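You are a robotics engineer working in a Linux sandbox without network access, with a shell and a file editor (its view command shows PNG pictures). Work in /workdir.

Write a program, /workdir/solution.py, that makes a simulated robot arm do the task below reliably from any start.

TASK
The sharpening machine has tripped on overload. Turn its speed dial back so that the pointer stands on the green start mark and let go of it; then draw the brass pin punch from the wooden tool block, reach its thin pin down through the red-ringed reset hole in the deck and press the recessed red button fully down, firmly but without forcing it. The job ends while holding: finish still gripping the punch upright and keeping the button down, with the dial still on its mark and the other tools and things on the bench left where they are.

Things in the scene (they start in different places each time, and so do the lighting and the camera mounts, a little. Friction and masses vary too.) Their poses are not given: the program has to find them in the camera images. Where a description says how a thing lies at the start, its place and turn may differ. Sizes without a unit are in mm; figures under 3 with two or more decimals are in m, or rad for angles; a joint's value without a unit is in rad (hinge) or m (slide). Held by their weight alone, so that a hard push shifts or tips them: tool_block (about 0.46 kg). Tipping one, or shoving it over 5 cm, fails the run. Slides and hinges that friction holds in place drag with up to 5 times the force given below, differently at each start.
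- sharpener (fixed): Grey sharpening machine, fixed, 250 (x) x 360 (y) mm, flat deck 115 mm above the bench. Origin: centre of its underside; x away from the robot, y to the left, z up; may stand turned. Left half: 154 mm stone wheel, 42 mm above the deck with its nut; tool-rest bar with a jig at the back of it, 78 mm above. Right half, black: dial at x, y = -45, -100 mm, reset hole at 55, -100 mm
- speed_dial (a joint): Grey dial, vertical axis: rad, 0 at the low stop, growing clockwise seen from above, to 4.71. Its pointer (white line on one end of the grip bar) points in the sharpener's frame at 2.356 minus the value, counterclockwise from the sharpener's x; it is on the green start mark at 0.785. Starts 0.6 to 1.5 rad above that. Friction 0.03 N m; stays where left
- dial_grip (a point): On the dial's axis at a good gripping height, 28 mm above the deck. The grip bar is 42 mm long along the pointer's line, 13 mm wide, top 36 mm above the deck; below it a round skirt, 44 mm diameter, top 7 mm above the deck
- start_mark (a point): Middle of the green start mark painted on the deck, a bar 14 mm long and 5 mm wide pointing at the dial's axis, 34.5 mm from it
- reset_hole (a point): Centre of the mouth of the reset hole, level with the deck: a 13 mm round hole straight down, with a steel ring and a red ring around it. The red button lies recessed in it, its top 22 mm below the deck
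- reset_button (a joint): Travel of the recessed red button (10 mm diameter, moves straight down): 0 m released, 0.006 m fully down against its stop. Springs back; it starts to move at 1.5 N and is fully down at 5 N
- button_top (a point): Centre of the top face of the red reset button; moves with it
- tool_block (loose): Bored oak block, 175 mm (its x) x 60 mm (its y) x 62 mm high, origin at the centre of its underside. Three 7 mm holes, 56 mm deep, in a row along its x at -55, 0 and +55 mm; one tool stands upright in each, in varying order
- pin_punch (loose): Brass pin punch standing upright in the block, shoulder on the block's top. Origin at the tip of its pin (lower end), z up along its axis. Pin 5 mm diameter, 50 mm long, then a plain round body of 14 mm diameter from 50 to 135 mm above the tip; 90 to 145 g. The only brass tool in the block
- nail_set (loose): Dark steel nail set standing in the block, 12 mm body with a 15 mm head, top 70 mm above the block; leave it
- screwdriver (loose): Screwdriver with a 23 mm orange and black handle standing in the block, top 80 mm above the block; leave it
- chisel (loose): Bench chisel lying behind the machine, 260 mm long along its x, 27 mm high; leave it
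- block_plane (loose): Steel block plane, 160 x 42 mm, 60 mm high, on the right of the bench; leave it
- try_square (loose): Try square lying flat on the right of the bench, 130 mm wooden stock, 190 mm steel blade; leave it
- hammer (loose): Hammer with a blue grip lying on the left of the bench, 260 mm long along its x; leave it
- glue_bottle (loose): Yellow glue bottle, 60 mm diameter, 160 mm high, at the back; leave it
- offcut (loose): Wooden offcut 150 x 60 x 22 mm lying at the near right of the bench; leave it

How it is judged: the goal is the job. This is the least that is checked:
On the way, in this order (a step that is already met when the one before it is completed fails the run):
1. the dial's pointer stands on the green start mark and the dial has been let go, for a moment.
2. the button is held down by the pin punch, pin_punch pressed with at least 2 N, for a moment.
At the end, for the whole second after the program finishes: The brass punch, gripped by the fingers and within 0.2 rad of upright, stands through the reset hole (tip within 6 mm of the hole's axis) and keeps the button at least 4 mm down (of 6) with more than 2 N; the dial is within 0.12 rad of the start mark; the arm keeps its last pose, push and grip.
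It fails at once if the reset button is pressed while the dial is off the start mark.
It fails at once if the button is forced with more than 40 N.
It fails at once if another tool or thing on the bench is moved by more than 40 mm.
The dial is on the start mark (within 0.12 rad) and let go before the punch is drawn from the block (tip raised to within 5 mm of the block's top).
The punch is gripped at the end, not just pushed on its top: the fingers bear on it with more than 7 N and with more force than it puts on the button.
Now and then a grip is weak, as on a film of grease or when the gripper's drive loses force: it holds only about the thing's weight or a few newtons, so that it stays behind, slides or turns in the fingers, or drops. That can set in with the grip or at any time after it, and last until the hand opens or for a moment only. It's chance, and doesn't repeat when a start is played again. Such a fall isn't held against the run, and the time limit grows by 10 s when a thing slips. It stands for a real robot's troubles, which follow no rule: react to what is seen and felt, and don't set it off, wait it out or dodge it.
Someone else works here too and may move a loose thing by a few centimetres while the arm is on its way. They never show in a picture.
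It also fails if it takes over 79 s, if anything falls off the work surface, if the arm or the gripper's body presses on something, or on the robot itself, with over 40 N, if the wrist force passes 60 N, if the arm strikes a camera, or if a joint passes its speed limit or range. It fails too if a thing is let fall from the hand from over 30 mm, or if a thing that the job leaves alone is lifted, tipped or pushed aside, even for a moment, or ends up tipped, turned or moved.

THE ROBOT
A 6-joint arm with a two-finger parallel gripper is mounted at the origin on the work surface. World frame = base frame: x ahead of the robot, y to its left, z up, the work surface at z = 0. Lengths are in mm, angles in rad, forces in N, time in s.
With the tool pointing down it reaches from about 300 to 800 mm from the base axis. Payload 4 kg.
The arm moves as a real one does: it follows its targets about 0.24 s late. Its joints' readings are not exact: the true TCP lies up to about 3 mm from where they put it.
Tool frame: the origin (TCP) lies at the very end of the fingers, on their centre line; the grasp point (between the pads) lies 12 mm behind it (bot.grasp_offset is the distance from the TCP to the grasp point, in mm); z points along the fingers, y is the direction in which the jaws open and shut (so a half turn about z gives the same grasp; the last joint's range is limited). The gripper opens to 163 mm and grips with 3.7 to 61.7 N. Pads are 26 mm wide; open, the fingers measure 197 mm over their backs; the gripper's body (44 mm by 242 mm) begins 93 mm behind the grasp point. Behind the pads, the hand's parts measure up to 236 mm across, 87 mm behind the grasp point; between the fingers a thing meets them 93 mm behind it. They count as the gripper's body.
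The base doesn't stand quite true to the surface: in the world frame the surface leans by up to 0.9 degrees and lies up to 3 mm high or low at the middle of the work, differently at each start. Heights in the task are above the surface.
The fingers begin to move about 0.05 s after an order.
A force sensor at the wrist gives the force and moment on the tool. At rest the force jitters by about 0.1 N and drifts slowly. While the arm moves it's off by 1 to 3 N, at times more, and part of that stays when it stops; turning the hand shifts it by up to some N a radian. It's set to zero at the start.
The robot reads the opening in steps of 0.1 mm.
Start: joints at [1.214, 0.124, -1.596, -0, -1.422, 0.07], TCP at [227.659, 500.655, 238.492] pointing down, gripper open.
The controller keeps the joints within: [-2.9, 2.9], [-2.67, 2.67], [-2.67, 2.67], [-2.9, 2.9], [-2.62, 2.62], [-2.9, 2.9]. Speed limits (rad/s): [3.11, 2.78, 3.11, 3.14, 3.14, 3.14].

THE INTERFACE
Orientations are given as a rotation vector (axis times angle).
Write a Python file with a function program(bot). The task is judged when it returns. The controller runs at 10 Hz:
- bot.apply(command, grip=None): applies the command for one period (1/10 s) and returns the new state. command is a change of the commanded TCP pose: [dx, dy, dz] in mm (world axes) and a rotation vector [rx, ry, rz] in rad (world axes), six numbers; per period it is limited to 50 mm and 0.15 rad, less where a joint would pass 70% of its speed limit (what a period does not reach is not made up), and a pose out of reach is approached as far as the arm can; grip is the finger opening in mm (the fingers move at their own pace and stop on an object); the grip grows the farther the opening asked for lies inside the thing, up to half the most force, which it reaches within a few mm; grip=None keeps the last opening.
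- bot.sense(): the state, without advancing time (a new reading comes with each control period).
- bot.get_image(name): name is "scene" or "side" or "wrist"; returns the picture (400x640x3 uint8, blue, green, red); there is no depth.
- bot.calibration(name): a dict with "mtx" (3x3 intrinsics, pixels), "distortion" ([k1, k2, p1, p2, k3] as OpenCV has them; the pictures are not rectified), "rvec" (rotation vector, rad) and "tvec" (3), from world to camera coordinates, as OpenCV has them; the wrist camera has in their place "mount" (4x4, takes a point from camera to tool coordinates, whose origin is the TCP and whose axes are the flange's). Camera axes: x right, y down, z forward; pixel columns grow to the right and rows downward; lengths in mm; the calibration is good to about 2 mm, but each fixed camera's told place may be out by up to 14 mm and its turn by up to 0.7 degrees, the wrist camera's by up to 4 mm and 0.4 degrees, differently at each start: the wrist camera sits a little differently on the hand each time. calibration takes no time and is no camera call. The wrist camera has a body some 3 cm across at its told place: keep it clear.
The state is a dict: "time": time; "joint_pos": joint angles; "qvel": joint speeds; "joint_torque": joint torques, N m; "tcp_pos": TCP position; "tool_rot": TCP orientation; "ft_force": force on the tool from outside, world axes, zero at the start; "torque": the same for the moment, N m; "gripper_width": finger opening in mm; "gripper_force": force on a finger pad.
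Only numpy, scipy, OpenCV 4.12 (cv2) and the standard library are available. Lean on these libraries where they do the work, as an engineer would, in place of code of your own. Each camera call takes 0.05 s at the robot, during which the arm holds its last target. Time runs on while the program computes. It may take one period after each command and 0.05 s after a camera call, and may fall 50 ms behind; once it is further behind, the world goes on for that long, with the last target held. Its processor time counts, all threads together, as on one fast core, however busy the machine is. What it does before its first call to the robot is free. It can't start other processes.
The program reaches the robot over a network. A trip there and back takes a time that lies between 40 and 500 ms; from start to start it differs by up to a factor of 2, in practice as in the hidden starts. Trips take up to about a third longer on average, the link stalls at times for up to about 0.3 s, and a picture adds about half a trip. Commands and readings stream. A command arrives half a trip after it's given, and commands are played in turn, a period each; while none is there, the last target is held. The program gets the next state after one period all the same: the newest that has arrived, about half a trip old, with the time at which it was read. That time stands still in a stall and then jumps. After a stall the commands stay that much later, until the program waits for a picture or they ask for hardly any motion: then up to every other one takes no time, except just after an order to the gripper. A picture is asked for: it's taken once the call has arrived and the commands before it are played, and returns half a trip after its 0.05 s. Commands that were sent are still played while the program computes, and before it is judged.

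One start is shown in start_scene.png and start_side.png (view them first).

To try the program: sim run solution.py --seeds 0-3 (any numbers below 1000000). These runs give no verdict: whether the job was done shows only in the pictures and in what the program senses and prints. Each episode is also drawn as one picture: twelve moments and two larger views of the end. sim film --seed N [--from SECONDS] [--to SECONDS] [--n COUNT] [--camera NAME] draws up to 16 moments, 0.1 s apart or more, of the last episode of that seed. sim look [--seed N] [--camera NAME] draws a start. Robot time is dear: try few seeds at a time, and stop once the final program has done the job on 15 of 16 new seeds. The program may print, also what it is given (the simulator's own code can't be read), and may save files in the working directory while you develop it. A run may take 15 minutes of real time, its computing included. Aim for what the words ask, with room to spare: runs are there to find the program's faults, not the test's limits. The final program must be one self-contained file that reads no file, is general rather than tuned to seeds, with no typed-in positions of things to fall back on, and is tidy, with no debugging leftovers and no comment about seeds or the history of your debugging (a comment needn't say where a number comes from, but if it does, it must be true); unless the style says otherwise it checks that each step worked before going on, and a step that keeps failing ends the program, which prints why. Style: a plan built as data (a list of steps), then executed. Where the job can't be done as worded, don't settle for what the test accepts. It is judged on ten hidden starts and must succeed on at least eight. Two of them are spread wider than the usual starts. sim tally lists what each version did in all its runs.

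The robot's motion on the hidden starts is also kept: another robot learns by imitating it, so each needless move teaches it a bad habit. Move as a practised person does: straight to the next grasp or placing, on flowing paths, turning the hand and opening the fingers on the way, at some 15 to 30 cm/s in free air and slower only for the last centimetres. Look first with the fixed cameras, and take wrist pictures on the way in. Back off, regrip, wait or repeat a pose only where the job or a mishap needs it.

View /workdir/start_scene.png

View /workdir/start_side.png

```bash
cd /workdir; ls -la; sim --help; sim run --help; sim look --help; sim film --help; nproc; python3 -V
```

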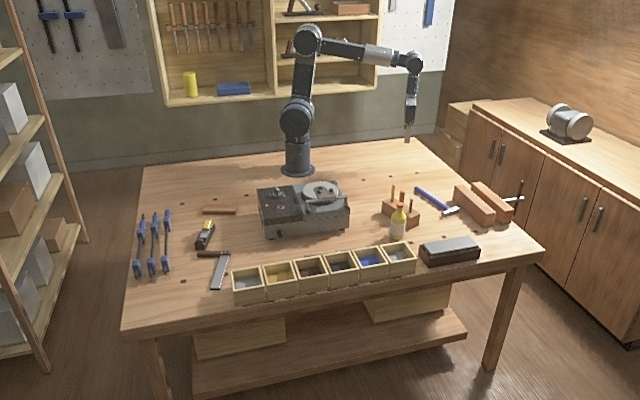

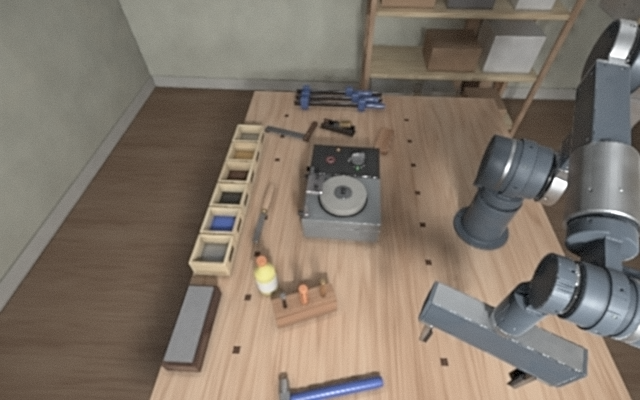

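```text
total 744
drwxr-xr-x  3 agent agent   4096 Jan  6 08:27 .
drwxr-xr-x 23 root  root    4096 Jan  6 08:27 ..
drwxr-xr-x  2 agent agent   4096 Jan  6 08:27 pics
-rw-r--r--  1 agent agent 387023 Jan  1  1970 start_scene.png
-rw-r--r--  1 agent agent 358245 Jan  1  1970 start_side.png
usage: sim [-h] {run,look,film,tally} ...

positional arguments:
  {run,look,film,tally}

options:
  -h, --help            show this help message and exit
usage: sim run [-h] [--seeds SEEDS] [--film] program

positional arguments:
  program

options:
  -h, --help     show this help message and exit
  --seeds SEEDS
  --film
usage: sim look [-h] [--seed SEED] [--camera CAMERA]

options:
  -h, --help       show this help message and exit
  --seed SEED
  --camera CAMERA
usage: sim film [-h] [--seed SEED] [--from START] [--to STOP] [--n N]
                [--camera CAMERA]

options:
  -h, --help       show this help message and exit
  --seed SEED
  --from START
  --to STOP
  --n N
  --camera CAMERA
4
Python 3.13.15
```

```bash
cd /workdir; mkdir -p d; cat > probe.py <<'E'
import numpy as np, cv2, pickle, time
def program(bot):
    s=bot.sense(); print(s)
    out={}
    for n in ("scene","side","wrist"):
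        print(n,bot.calibration(n))
        out[n]=(bot.get_image(n),bot.calibration(n)); print(bot.sense()['time'])
    out['s']=s
    pickle.dump(out,open('/workdir/d/p_%d.pkl'%int(time.time()*1000),'wb'))
E
sim run probe.py --seeds 0; ls d pics; for s in 1 2 3; do sim look --seed $s; done; ls pics
```

```text
seed 0: ran (1.99 s)
  peaks (forces smoothed over 0.04 s; joint_speed as a share of its limit): {'wrist_N': 0.03, 'joint_speed': 0.0}
  printed:
    {'time': 0.0, 'joint_pos': array([ 1.21428946e+00,  1.24339601e-01, -1.59702449e+00,  5.24878117e-05,
           -1.42179823e+00,  7.02711832e-02]), 'qvel': array([ 4.14206752e-04, -2.49533627e-04, -9.67144979e-04,  1.99889472e-05,
           -3.49047608e-05, -1.83825892e-04]), 'joint_torque': array([-2.67894649e-02, -3.76157393e+01,  2.34597053e+01, -8.59331409e-01,
           -1.86951539e-02,  6.60187293e-03]), 'tcp_pos': array([227.4742283 , 500.19302089, 237.68223504]), 'tool_rot': array([ 2.64074894e+00,  1.70011746e+00, -2.02256029e-03]), 'ft_force': array([0., 0., 0.]), 'torque': array([-8.56671590e-05, -1.20536430e-03,  7.29137398e-04]), 'gripper_force': 0.0, 'gripper_width': 163.296}
    scene {'mtx': array([[444.59562773,   0.        , 318.82062072],
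           [  0.        , 444.59562773, 196.95051004],
           [  0.        ,   0.        ,   1.        ]]), 'distortion': array([-0.00505893,  0.        ,  0.        ,  0.        ,  0.        ]), 'rvec': array([ 1.75301917,  1.33234233, -0.73608446]), 'tvec': array([-126.11175141, -151.02458542, 2370.4369485 ])}
    0.175
    side {'mtx': array([[343.93309506,   0.        , 327.19329313],
           [  0.        , 343.93309506, 196.77464164],
           [  0.        ,   0.        ,   1.        ]]), 'distortion': array([0.01782197, 0.        , 0.        , 0.        , 0.        ]), 'rvec': array([-0.04535062,  2.93047757, -1.10030499]), 'tvec': array([ 519.19991701,  110.60585515, 1192.7206525 ])}
    0.4
    wrist {'mtx': array([[366.22199861,   0.        , 320.79219658],
           [  0.        , 366.22199861, 193.96032685],
           [  0.        ,   0.        ,   1.        ]]), 'distortion': array([-0.03667902,  0.        ,  0.        ,  0.        ,  0.        ]), 'mount': array([[-3.05867472e-04, -9.71159033e-01, -2.38432464e-01,
             6.94805850e+01],
           [ 9.99999950e-01, -3.15774132e-04,  3.35291265e-06,
             1.80892904e+01],
           [-7.85470157e-05, -2.38432451e-01,  9.71159081e-01,
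            -1.74825296e+02],
           [ 0.00000000e+00,  0.00000000e+00,  0.00000000e+00,
             1.00000000e+00]])}
    0.625
1 run
d:
p_1799224063743.pkl

pics:
picture: /workdir/pics/look_1.png
picture: /workdir/pics/look_2.png
picture: /workdir/pics/look_3.png
look_1.png
look_2.png
look_3.png
```

View /workdir/pics/look_1.png

```bash
cd /workdir; for s in 4 5 6 7 8 9 10 11; do sim look --seed $s --camera side; done; ls pics; python3 -c "
import pickle,glob,cv2,numpy as np
o=pickle.load(open(glob.glob('d/p_*')[0],'rb'))
cv2.imwrite('d/v.png',np.vstack([np.hstack([o['scene'][0],o['side'][0]]),np.hstack([o['wrist'][0],cv2.resize(o['side'][0][130:330,200:520],(640,400),interpolation=cv2.INTER_CUBIC)])]))
for n in ('scene','side'):
  c=o[n][1];R=cv2.Rodrigues(c['rvec'])[0];print(-R.T@c['tvec'],R[2])
"
```

View /workdir/d/v.png

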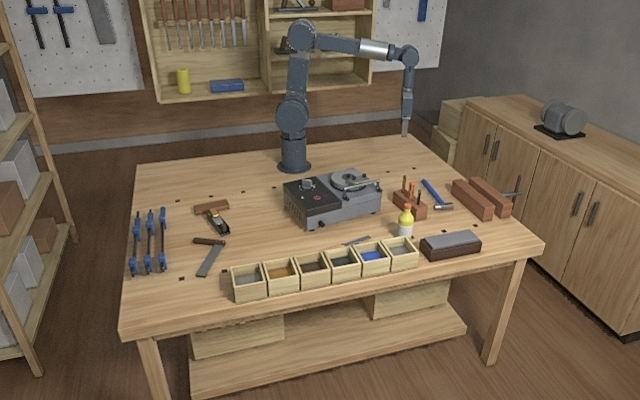

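```text
picture: /workdir/pics/look_4.png
picture: /workdir/pics/look_5.png
picture: /workdir/pics/look_6.png
picture: /workdir/pics/look_7.png
picture: /workdir/pics/look_8.png
picture: /workdir/pics/look_9.png
picture: /workdir/pics/look_10.png
picture: /workdir/pics/look_11.png
look_1.png
look_10.png
look_11.png
look_2.png
look_3.png
look_4.png
look_5.png
look_6.png
look_7.png
look_8.png
look_9.png
[2059.21066093 -481.22890195 1088.92337834] [-0.82230046  0.24595736 -0.5131539 ]
[522.54749246 713.83080504 960.09086226] [-1.41399268e-04 -6.58155834e-01 -7.52881716e-01]
```

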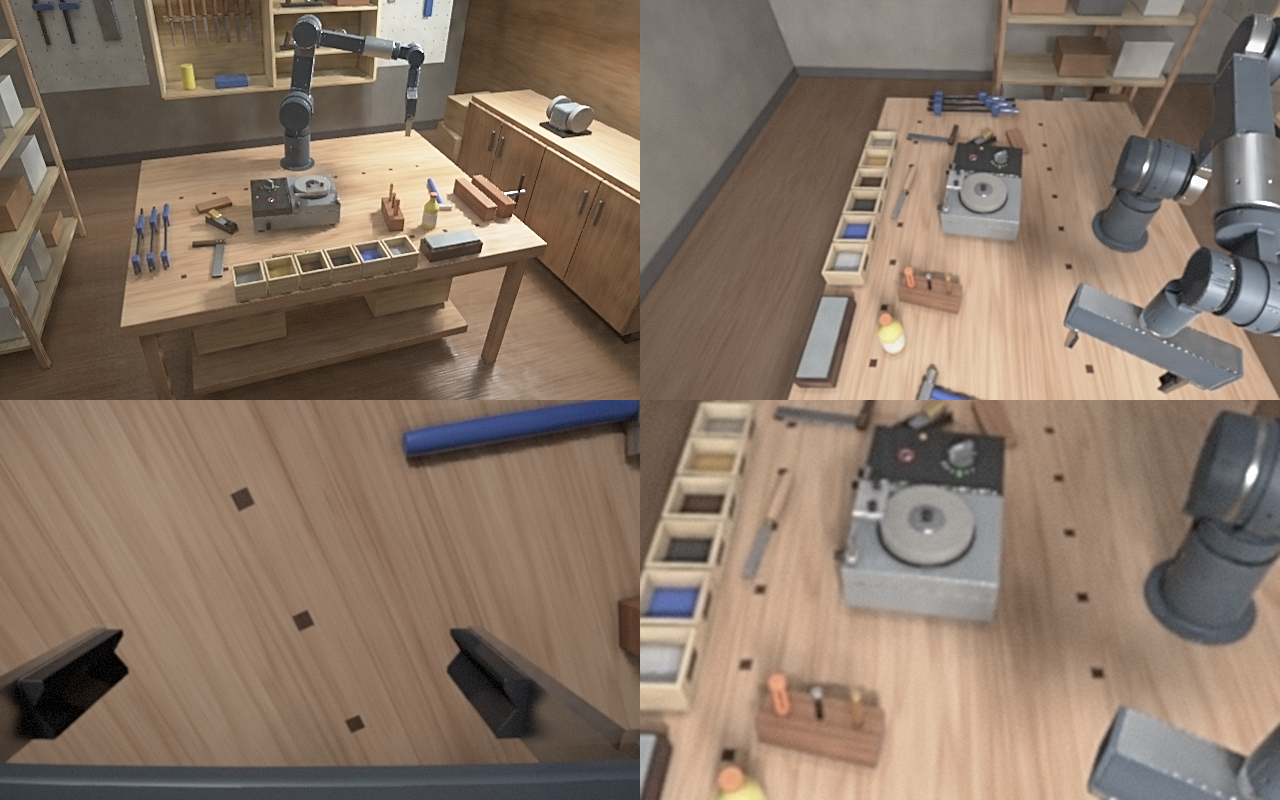

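```bash
cd /workdir; python3 -c "
import cv2,numpy as np
I=[cv2.imread('pics/look_%d.png'%i) for i in range(4,12)]
I=[cv2.resize(i[90:400,150:470],None,fx=1.5,fy=1.5,interpolation=cv2.INTER_CUBIC) for i in I]
cv2.imwrite('d/v.png',np.vstack([np.hstack(I[:4]),np.hstack(I[4:])]))
"
```

View /workdir/d/v.png

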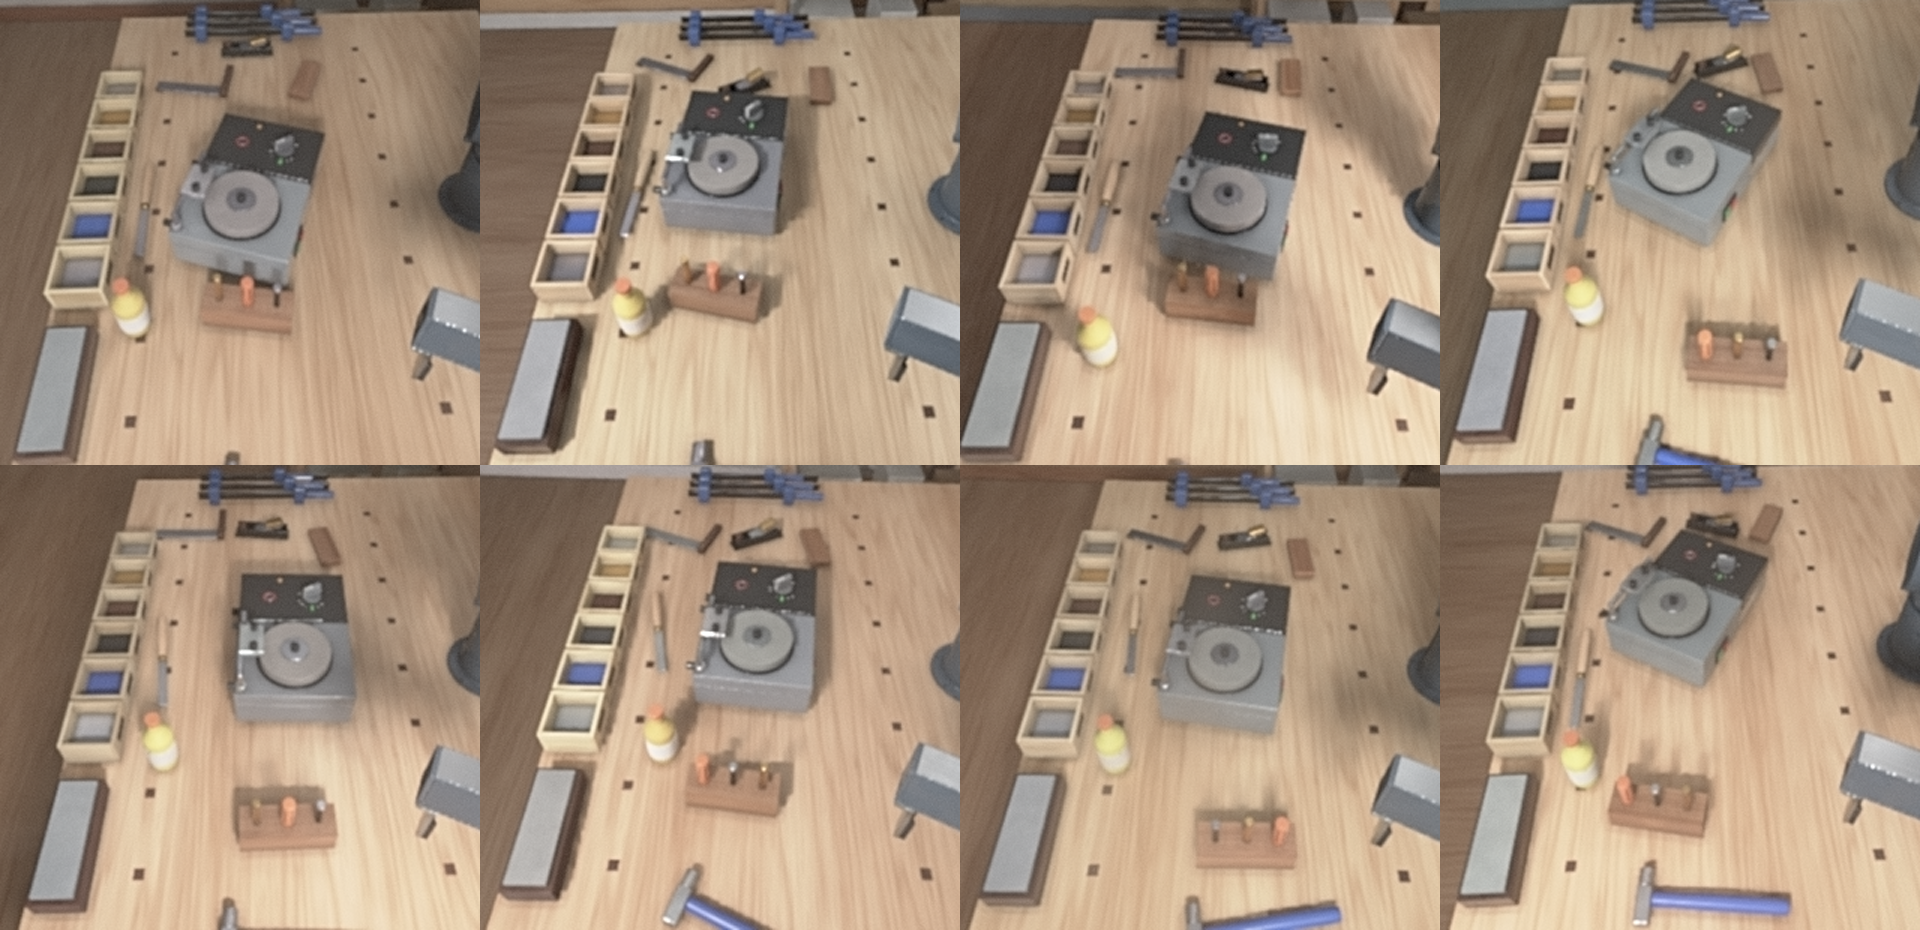

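```bash
cd /workdir; cat > ex1.py <<'E'
import numpy as np, cv2, pickle, time
from scipy.spatial.transform import Rotation as Ro
def back(c,uv,z):
    R=cv2.Rodrigues(c['rvec'])[0];o=-R.T@c['tvec']
    p=cv2.undistortPoints(np.array([[uv]],float),c['mtx'],c['distortion'])[0,0]
    d=R.T@np.array([*p,1]);return o+d*(z-o[2])/d[2]
def down(y): return Ro.from_euler('z',y)*Ro.from_euler('x',np.pi)
def program(bot):
    s=bot.sense(); P=[s['tcp_pos'].copy(),Ro.from_rotvec(s['tool_rot'])]
    log=[];shots=[]
    c=bot.calibration('side')
    dial=back(c,(360.5,158),130);hole=back(c,(332.5,157.5),115);pun=back(c,(307.5,274),147)
    print(dial,hole,pun)
    def go(p,y,T,g=None):
        p0,r0=P;rv=(down(y)*r0.inv()).as_rotvec();n=int(T*10);l=0
        for i in range(1,n+1):
            u=i/n;u=u*u*(3-2*u)
            st=bot.apply(np.r_[(p-p0)*(u-l),rv*(u-l)],g);l=u
            log.append((st,p0+(p-p0)*u))
        P[:]=[np.array(p,float),down(y)]
    def shot():
        a=bot.sense();im=bot.get_image('wrist');b=bot.sense();shots.append((im,a,b));print(len(shots)-1,a['time'],b['time'],a['tcp_pos'].round(1),b['tcp_pos'].round(1))
    def hold(n,g=None):
        go(P[0],(P[1]*Ro.from_euler('x',np.pi)).as_euler('zyx')[0],n/10+.01,g)
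    go(np.r_[dial[:2],240],0.6,3,45);shot();hold(6);shot()
    go(np.r_[dial[:2],185],0.6,1);hold(5);shot()
    go(np.r_[dial[:2],185],1.57,1.2,14);hold(5);shot()
    hold(8,0);shot()
    go(np.r_[dial[:2],260],1.57,1,45)
    go(np.r_[pun[:2],240],0.8,2);hold(5);shot()
    go(np.r_[pun[:2],185],0.8,1);hold(5);shot()
    go(np.r_[pun[:2],185],0.,1);hold(5);shot()
    pickle.dump((log,shots,bot.calibration('wrist')),open('/workdir/d/ex1.pkl','wb'))
E
sim run ex1.py --seeds 0; python3 -c "
import pickle,cv2,numpy as np
log,sh,c=pickle.load(open('d/ex1.pkl','rb'))
I=[s[0] for s in sh]+[sh[0][0]]
cv2.imwrite('d/v.png',np.vstack([np.hstack(I[i:i+3]) for i in (0,3,6)]))
np.set_printoptions(precision=1,suppress=True,linewidth=200)
for s,p in log[:62]: print(round(s['time'],3),p,s['tcp_pos'],s['ft_force'],s['gripper_width'])
"
```

View /workdir/d/v.png

```text
seed 0: ran (17.32 s)
  peaks (forces smoothed over 0.04 s; joint_speed as a share of its limit): {'wrist_N': 0.61, 'joint_speed': 0.4}
  printed:
    [ 407.98127502 -200.21720658  130.        ] [ 507.5520095  -214.79278714  115.        ] [567.7122016  273.73080012 147.        ]
    0 2.9417 3.175 [ 397.9 -168.3  240.1] [ 405.3 -192.3  240.7]
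    1 3.775 4.0083 [ 408.1 -199.5  240.9] [ 408.1 -199.7  240.8]
    2 5.5083 5.7333 [ 408.3 -199.8  186.6] [ 408.3 -199.8  186.1]
    3 7.4333 7.6667 [ 408.1 -199.6  185.2] [ 408.1 -199.6  185.2]
    4 8.4583 8.7 [ 408.1 -199.7  185.7] [ 408.1 -199.7  185.8]
    5 12.2 12.4833 [566.9 271.8 241.6] [567.8 273.6 241.4]
    6 13.9833 14.225 [568.  274.3 186.7] [568.  274.2 186.1]
    7 15.725 15.9667 [567.9 274.2 185.8] [567.9 274.2 185.8]
seed 0 drawn, picture: /workdir/pics/film_2_0.png
1 run
0.042 [228.1 497.9 237.7] [227.5 500.2 237.7] [ 0.1 -0.1  0. ] 163.296
0.142 [229.8 491.3 237.7] [227.5 500.2 237.7] [0.1 0.1 0. ] 161.91
0.242 [232.5 480.6 237.7] [227.5 500.2 238.1] [-0.1  0.1 -0.3] 146.664
0.333 [236.2 466.2 237.8] [227.6 499.3 239. ] [-0.3  0.6  0.2] 129.14999999999998
0.442 [240.8 448.3 237.9] [228.8 493.4 238.9] [-0.2  0.4  0.3] 107.856
0.542 [246.2 427.4 237.9] [231.4 484.  238.5] [-0.4  0.6 -0.8] 88.2
0.642 [252.4 403.6 238. ] [235.  471.3 238.6] [-0.3  1.2  0.2] 68.418
0.742 [259.1 377.3 238.1] [239.4 455.4 239. ] [-1.1  0.2 -0.1] 50.147999999999996
0.842 [266.5 348.9 238.2] [244.5 436.5 239.4] [-0.2  0.  -0. ] 45.612
0.942 [274.3 318.6 238.3] [250.6 415.  239.6] [-0.5 -0.3 -0.5] 45.108000000000004
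1.042 [282.5 286.7 238.4] [257.5 391.1 239.8] [0.2 1.  0.4] 44.982
1.133 [291.  253.6 238.5] [264.1 366.4 240.1] [ 0.4  0.9 -0.2] 44.982
1.242 [299.8 219.6 238.6] [272.5 335.  240.3] [-0.6  0.9 -0.1] 44.982
1.342 [308.7 185.  238.7] [280.8 304.3 240.5] [-0.4  0.7 -1.1] 44.982
1.442 [317.7 150.  238.8] [289.4 272.2 240.6] [ 0.1 -0.6 -0.2] 44.982
1.542 [326.7 115.  239. ] [298.3 239.  240.6] [-0.2  1.  -0. ] 44.982
1.642 [335.7  80.4 239.1] [307.4 205.  240.7] [0.5 0.3 1.3] 44.982
1.742 [344.4  46.3 239.2] [316.5 170.6 240.7] [0.4 0.4 0.1] 44.982
1.842 [353.   13.2 239.3] [325.7 136.1 240.7] [ 0.5  0.1 -0.2] 44.982
1.942 [361.2 -18.6 239.4] [334.7 101.7 240.8] [ 1.3 -0.1 -0.3] 44.982
2.042 [369.  -48.9 239.5] [342.9  67.5 240.5] [1.3 0.2 0.1] 44.982
2.142 [376.3 -77.4 239.6] [348.8  33.8 239.3] [-0.6  0.5  0. ] 44.982
2.242 [ 383.1 -103.6  239.7] [356.5   1.8 239.4] [ 0.6 -0.6  0.2] 44.982
2.342 [ 389.2 -127.4  239.8] [364.3 -28.9 239.8] [0.7 0.5 0. ] 44.982
2.442 [ 394.6 -148.3  239.8] [371.4 -58.  239.9] [ 0.4  0.5 -0.8] 44.982
2.542 [ 399.2 -166.2  239.9] [378.  -85.2 240. ] [-0.7 -0.4  0.1] 44.982
2.633 [ 402.9 -180.6  239.9] [ 383.6 -108.1  240.1] [ 0.4 -0.4 -0. ] 44.982
2.742 [ 405.7 -191.3  240. ] [ 389.4 -132.5  240.2] [ 0.8  0.5 -0.9] 44.982
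2.842 [ 407.4 -197.9  240. ] [ 394.1 -152.1  240.2] [ 0.4 -0.5  0. ] 44.982
2.942 [ 408.  -200.2  240. ] [ 397.9 -168.3  240.1] [ 1.1  0.  -0.1] 44.982
3.267 [ 408.  -200.2  240. ] [ 406.6 -196.1  240.7] [ 0.6 -0.3  0.1] 44.982
3.375 [ 408.  -200.2  240. ] [ 407.3 -197.9  240.8] [ 0.3 -0.3 -0.2] 44.982
3.475 [ 408.  -200.2  240. ] [ 407.7 -198.7  241. ] [ 0.4 -0.   0. ] 44.982
3.575 [ 408.  -200.2  240. ] [ 407.9 -199.1  241.1] [ 0.3 -0.  -0.1] 44.982
3.667 [ 408.  -200.2  240. ] [ 408.  -199.4  241. ] [ 0.3 -0.  -0.2] 44.982
3.775 [ 408.  -200.2  240. ] [ 408.1 -199.5  240.9] [ 0.3 -0.  -0.1] 44.982
4.108 [ 408.  -200.2  238.5] [ 408.2 -199.7  240.8] [ 0.3  0.1 -0.1] 44.982
4.208 [ 408.  -200.2  234.3] [ 408.2 -199.7  240.8] [ 0.3 -0.  -0.1] 44.982
4.308 [ 408.  -200.2  228.1] [ 408.4 -199.8  240.8] [ 0.4 -0.  -0.3] 44.982
4.408 [ 408.  -200.2  220.6] [ 409.4 -200.2  240.5] [0.2 0.2 0. ] 44.982
4.508 [ 408.  -200.2  212.5] [ 410.3 -200.6  238.4] [ 0.7 -0.2  0.4] 44.982
4.608 [ 408.  -200.2  204.4] [ 409.6 -200.3  232.4] [0.5 0.  0.3] 44.982
4.708 [ 408.  -200.2  196.9] [ 408.7 -199.9  224.8] [ 0.3 -0.5  0.4] 44.982
4.808 [ 408.  -200.2  190.7] [ 408.3 -199.8  217. ] [ 0.3 -0.6  0. ] 44.982
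4.908 [ 408.  -200.2  186.5] [ 408.3 -199.8  209.3] [ 0.9 -0.3  0.1] 44.982
5.0 [ 408.  -200.2  185. ] [ 408.2 -199.8  202.5] [ 0.7 -0.4  0.1] 44.982
5.1 [ 408.  -200.2  185. ] [ 408.1 -199.7  196. ] [ 0.  -0.1 -0.5] 44.982
5.208 [ 408.  -200.2  185. ] [ 408.  -199.7  190.8] [ 0.5 -0.5 -0.3] 44.982
5.308 [ 408.  -200.2  185. ] [ 408.  -199.7  188.1] [ 0.6 -0.3 -0.4] 44.982
5.408 [ 408.  -200.2  185. ] [ 408.2 -199.8  187. ] [ 0.4  0.  -0.1] 44.982
5.508 [ 408.  -200.2  185. ] [ 408.3 -199.8  186.6] [ 0.4 -0.2  0.2] 44.982
5.833 [ 408.  -200.2  185. ] [ 408.2 -199.8  186. ] [ 0.5 -0.2  0. ] 44.982
5.933 [ 408.  -200.2  185. ] [ 408.2 -199.8  185.9] [ 0.6 -0.   0.1] 43.596000000000004
6.025 [ 408.  -200.2  185. ] [ 408.2 -199.8  185.8] [ 0.5 -0.   0.3] 29.862
6.133 [ 408.  -200.2  185. ] [ 408.2 -199.8  185.8] [ 0.2 -0.2  0.1] 16.002
6.233 [ 408.  -200.2  185. ] [ 408.2 -199.8  185.8] [ 0.1 -0.4  0.3] 14.238000000000001
6.325 [ 408.  -200.2  185. ] [ 408.2 -199.8  185.8] [-0.  -0.4  0.7] 13.986
6.425 [ 408.  -200.2  185. ] [ 408.2 -199.7  185.7] [-0.2 -0.1 -0.3] 13.986
6.533 [ 408.  -200.2  185. ] [ 408.2 -199.6  185.6] [-0.4 -0.5  0.3] 13.986
6.633 [ 408.  -200.2  185. ] [ 408.2 -199.6  185.5] [-0.   0.1  0.1] 13.986
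6.733 [ 408.  -200.2  185. ] [ 408.2 -199.6  185.5] [-0.2 -0.2  0.3] 13.986
6.833 [ 408.  -200.2  185. ] [ 408.1 -199.6  185.4] [ 0.1 -0.2  0.4] 13.986
```

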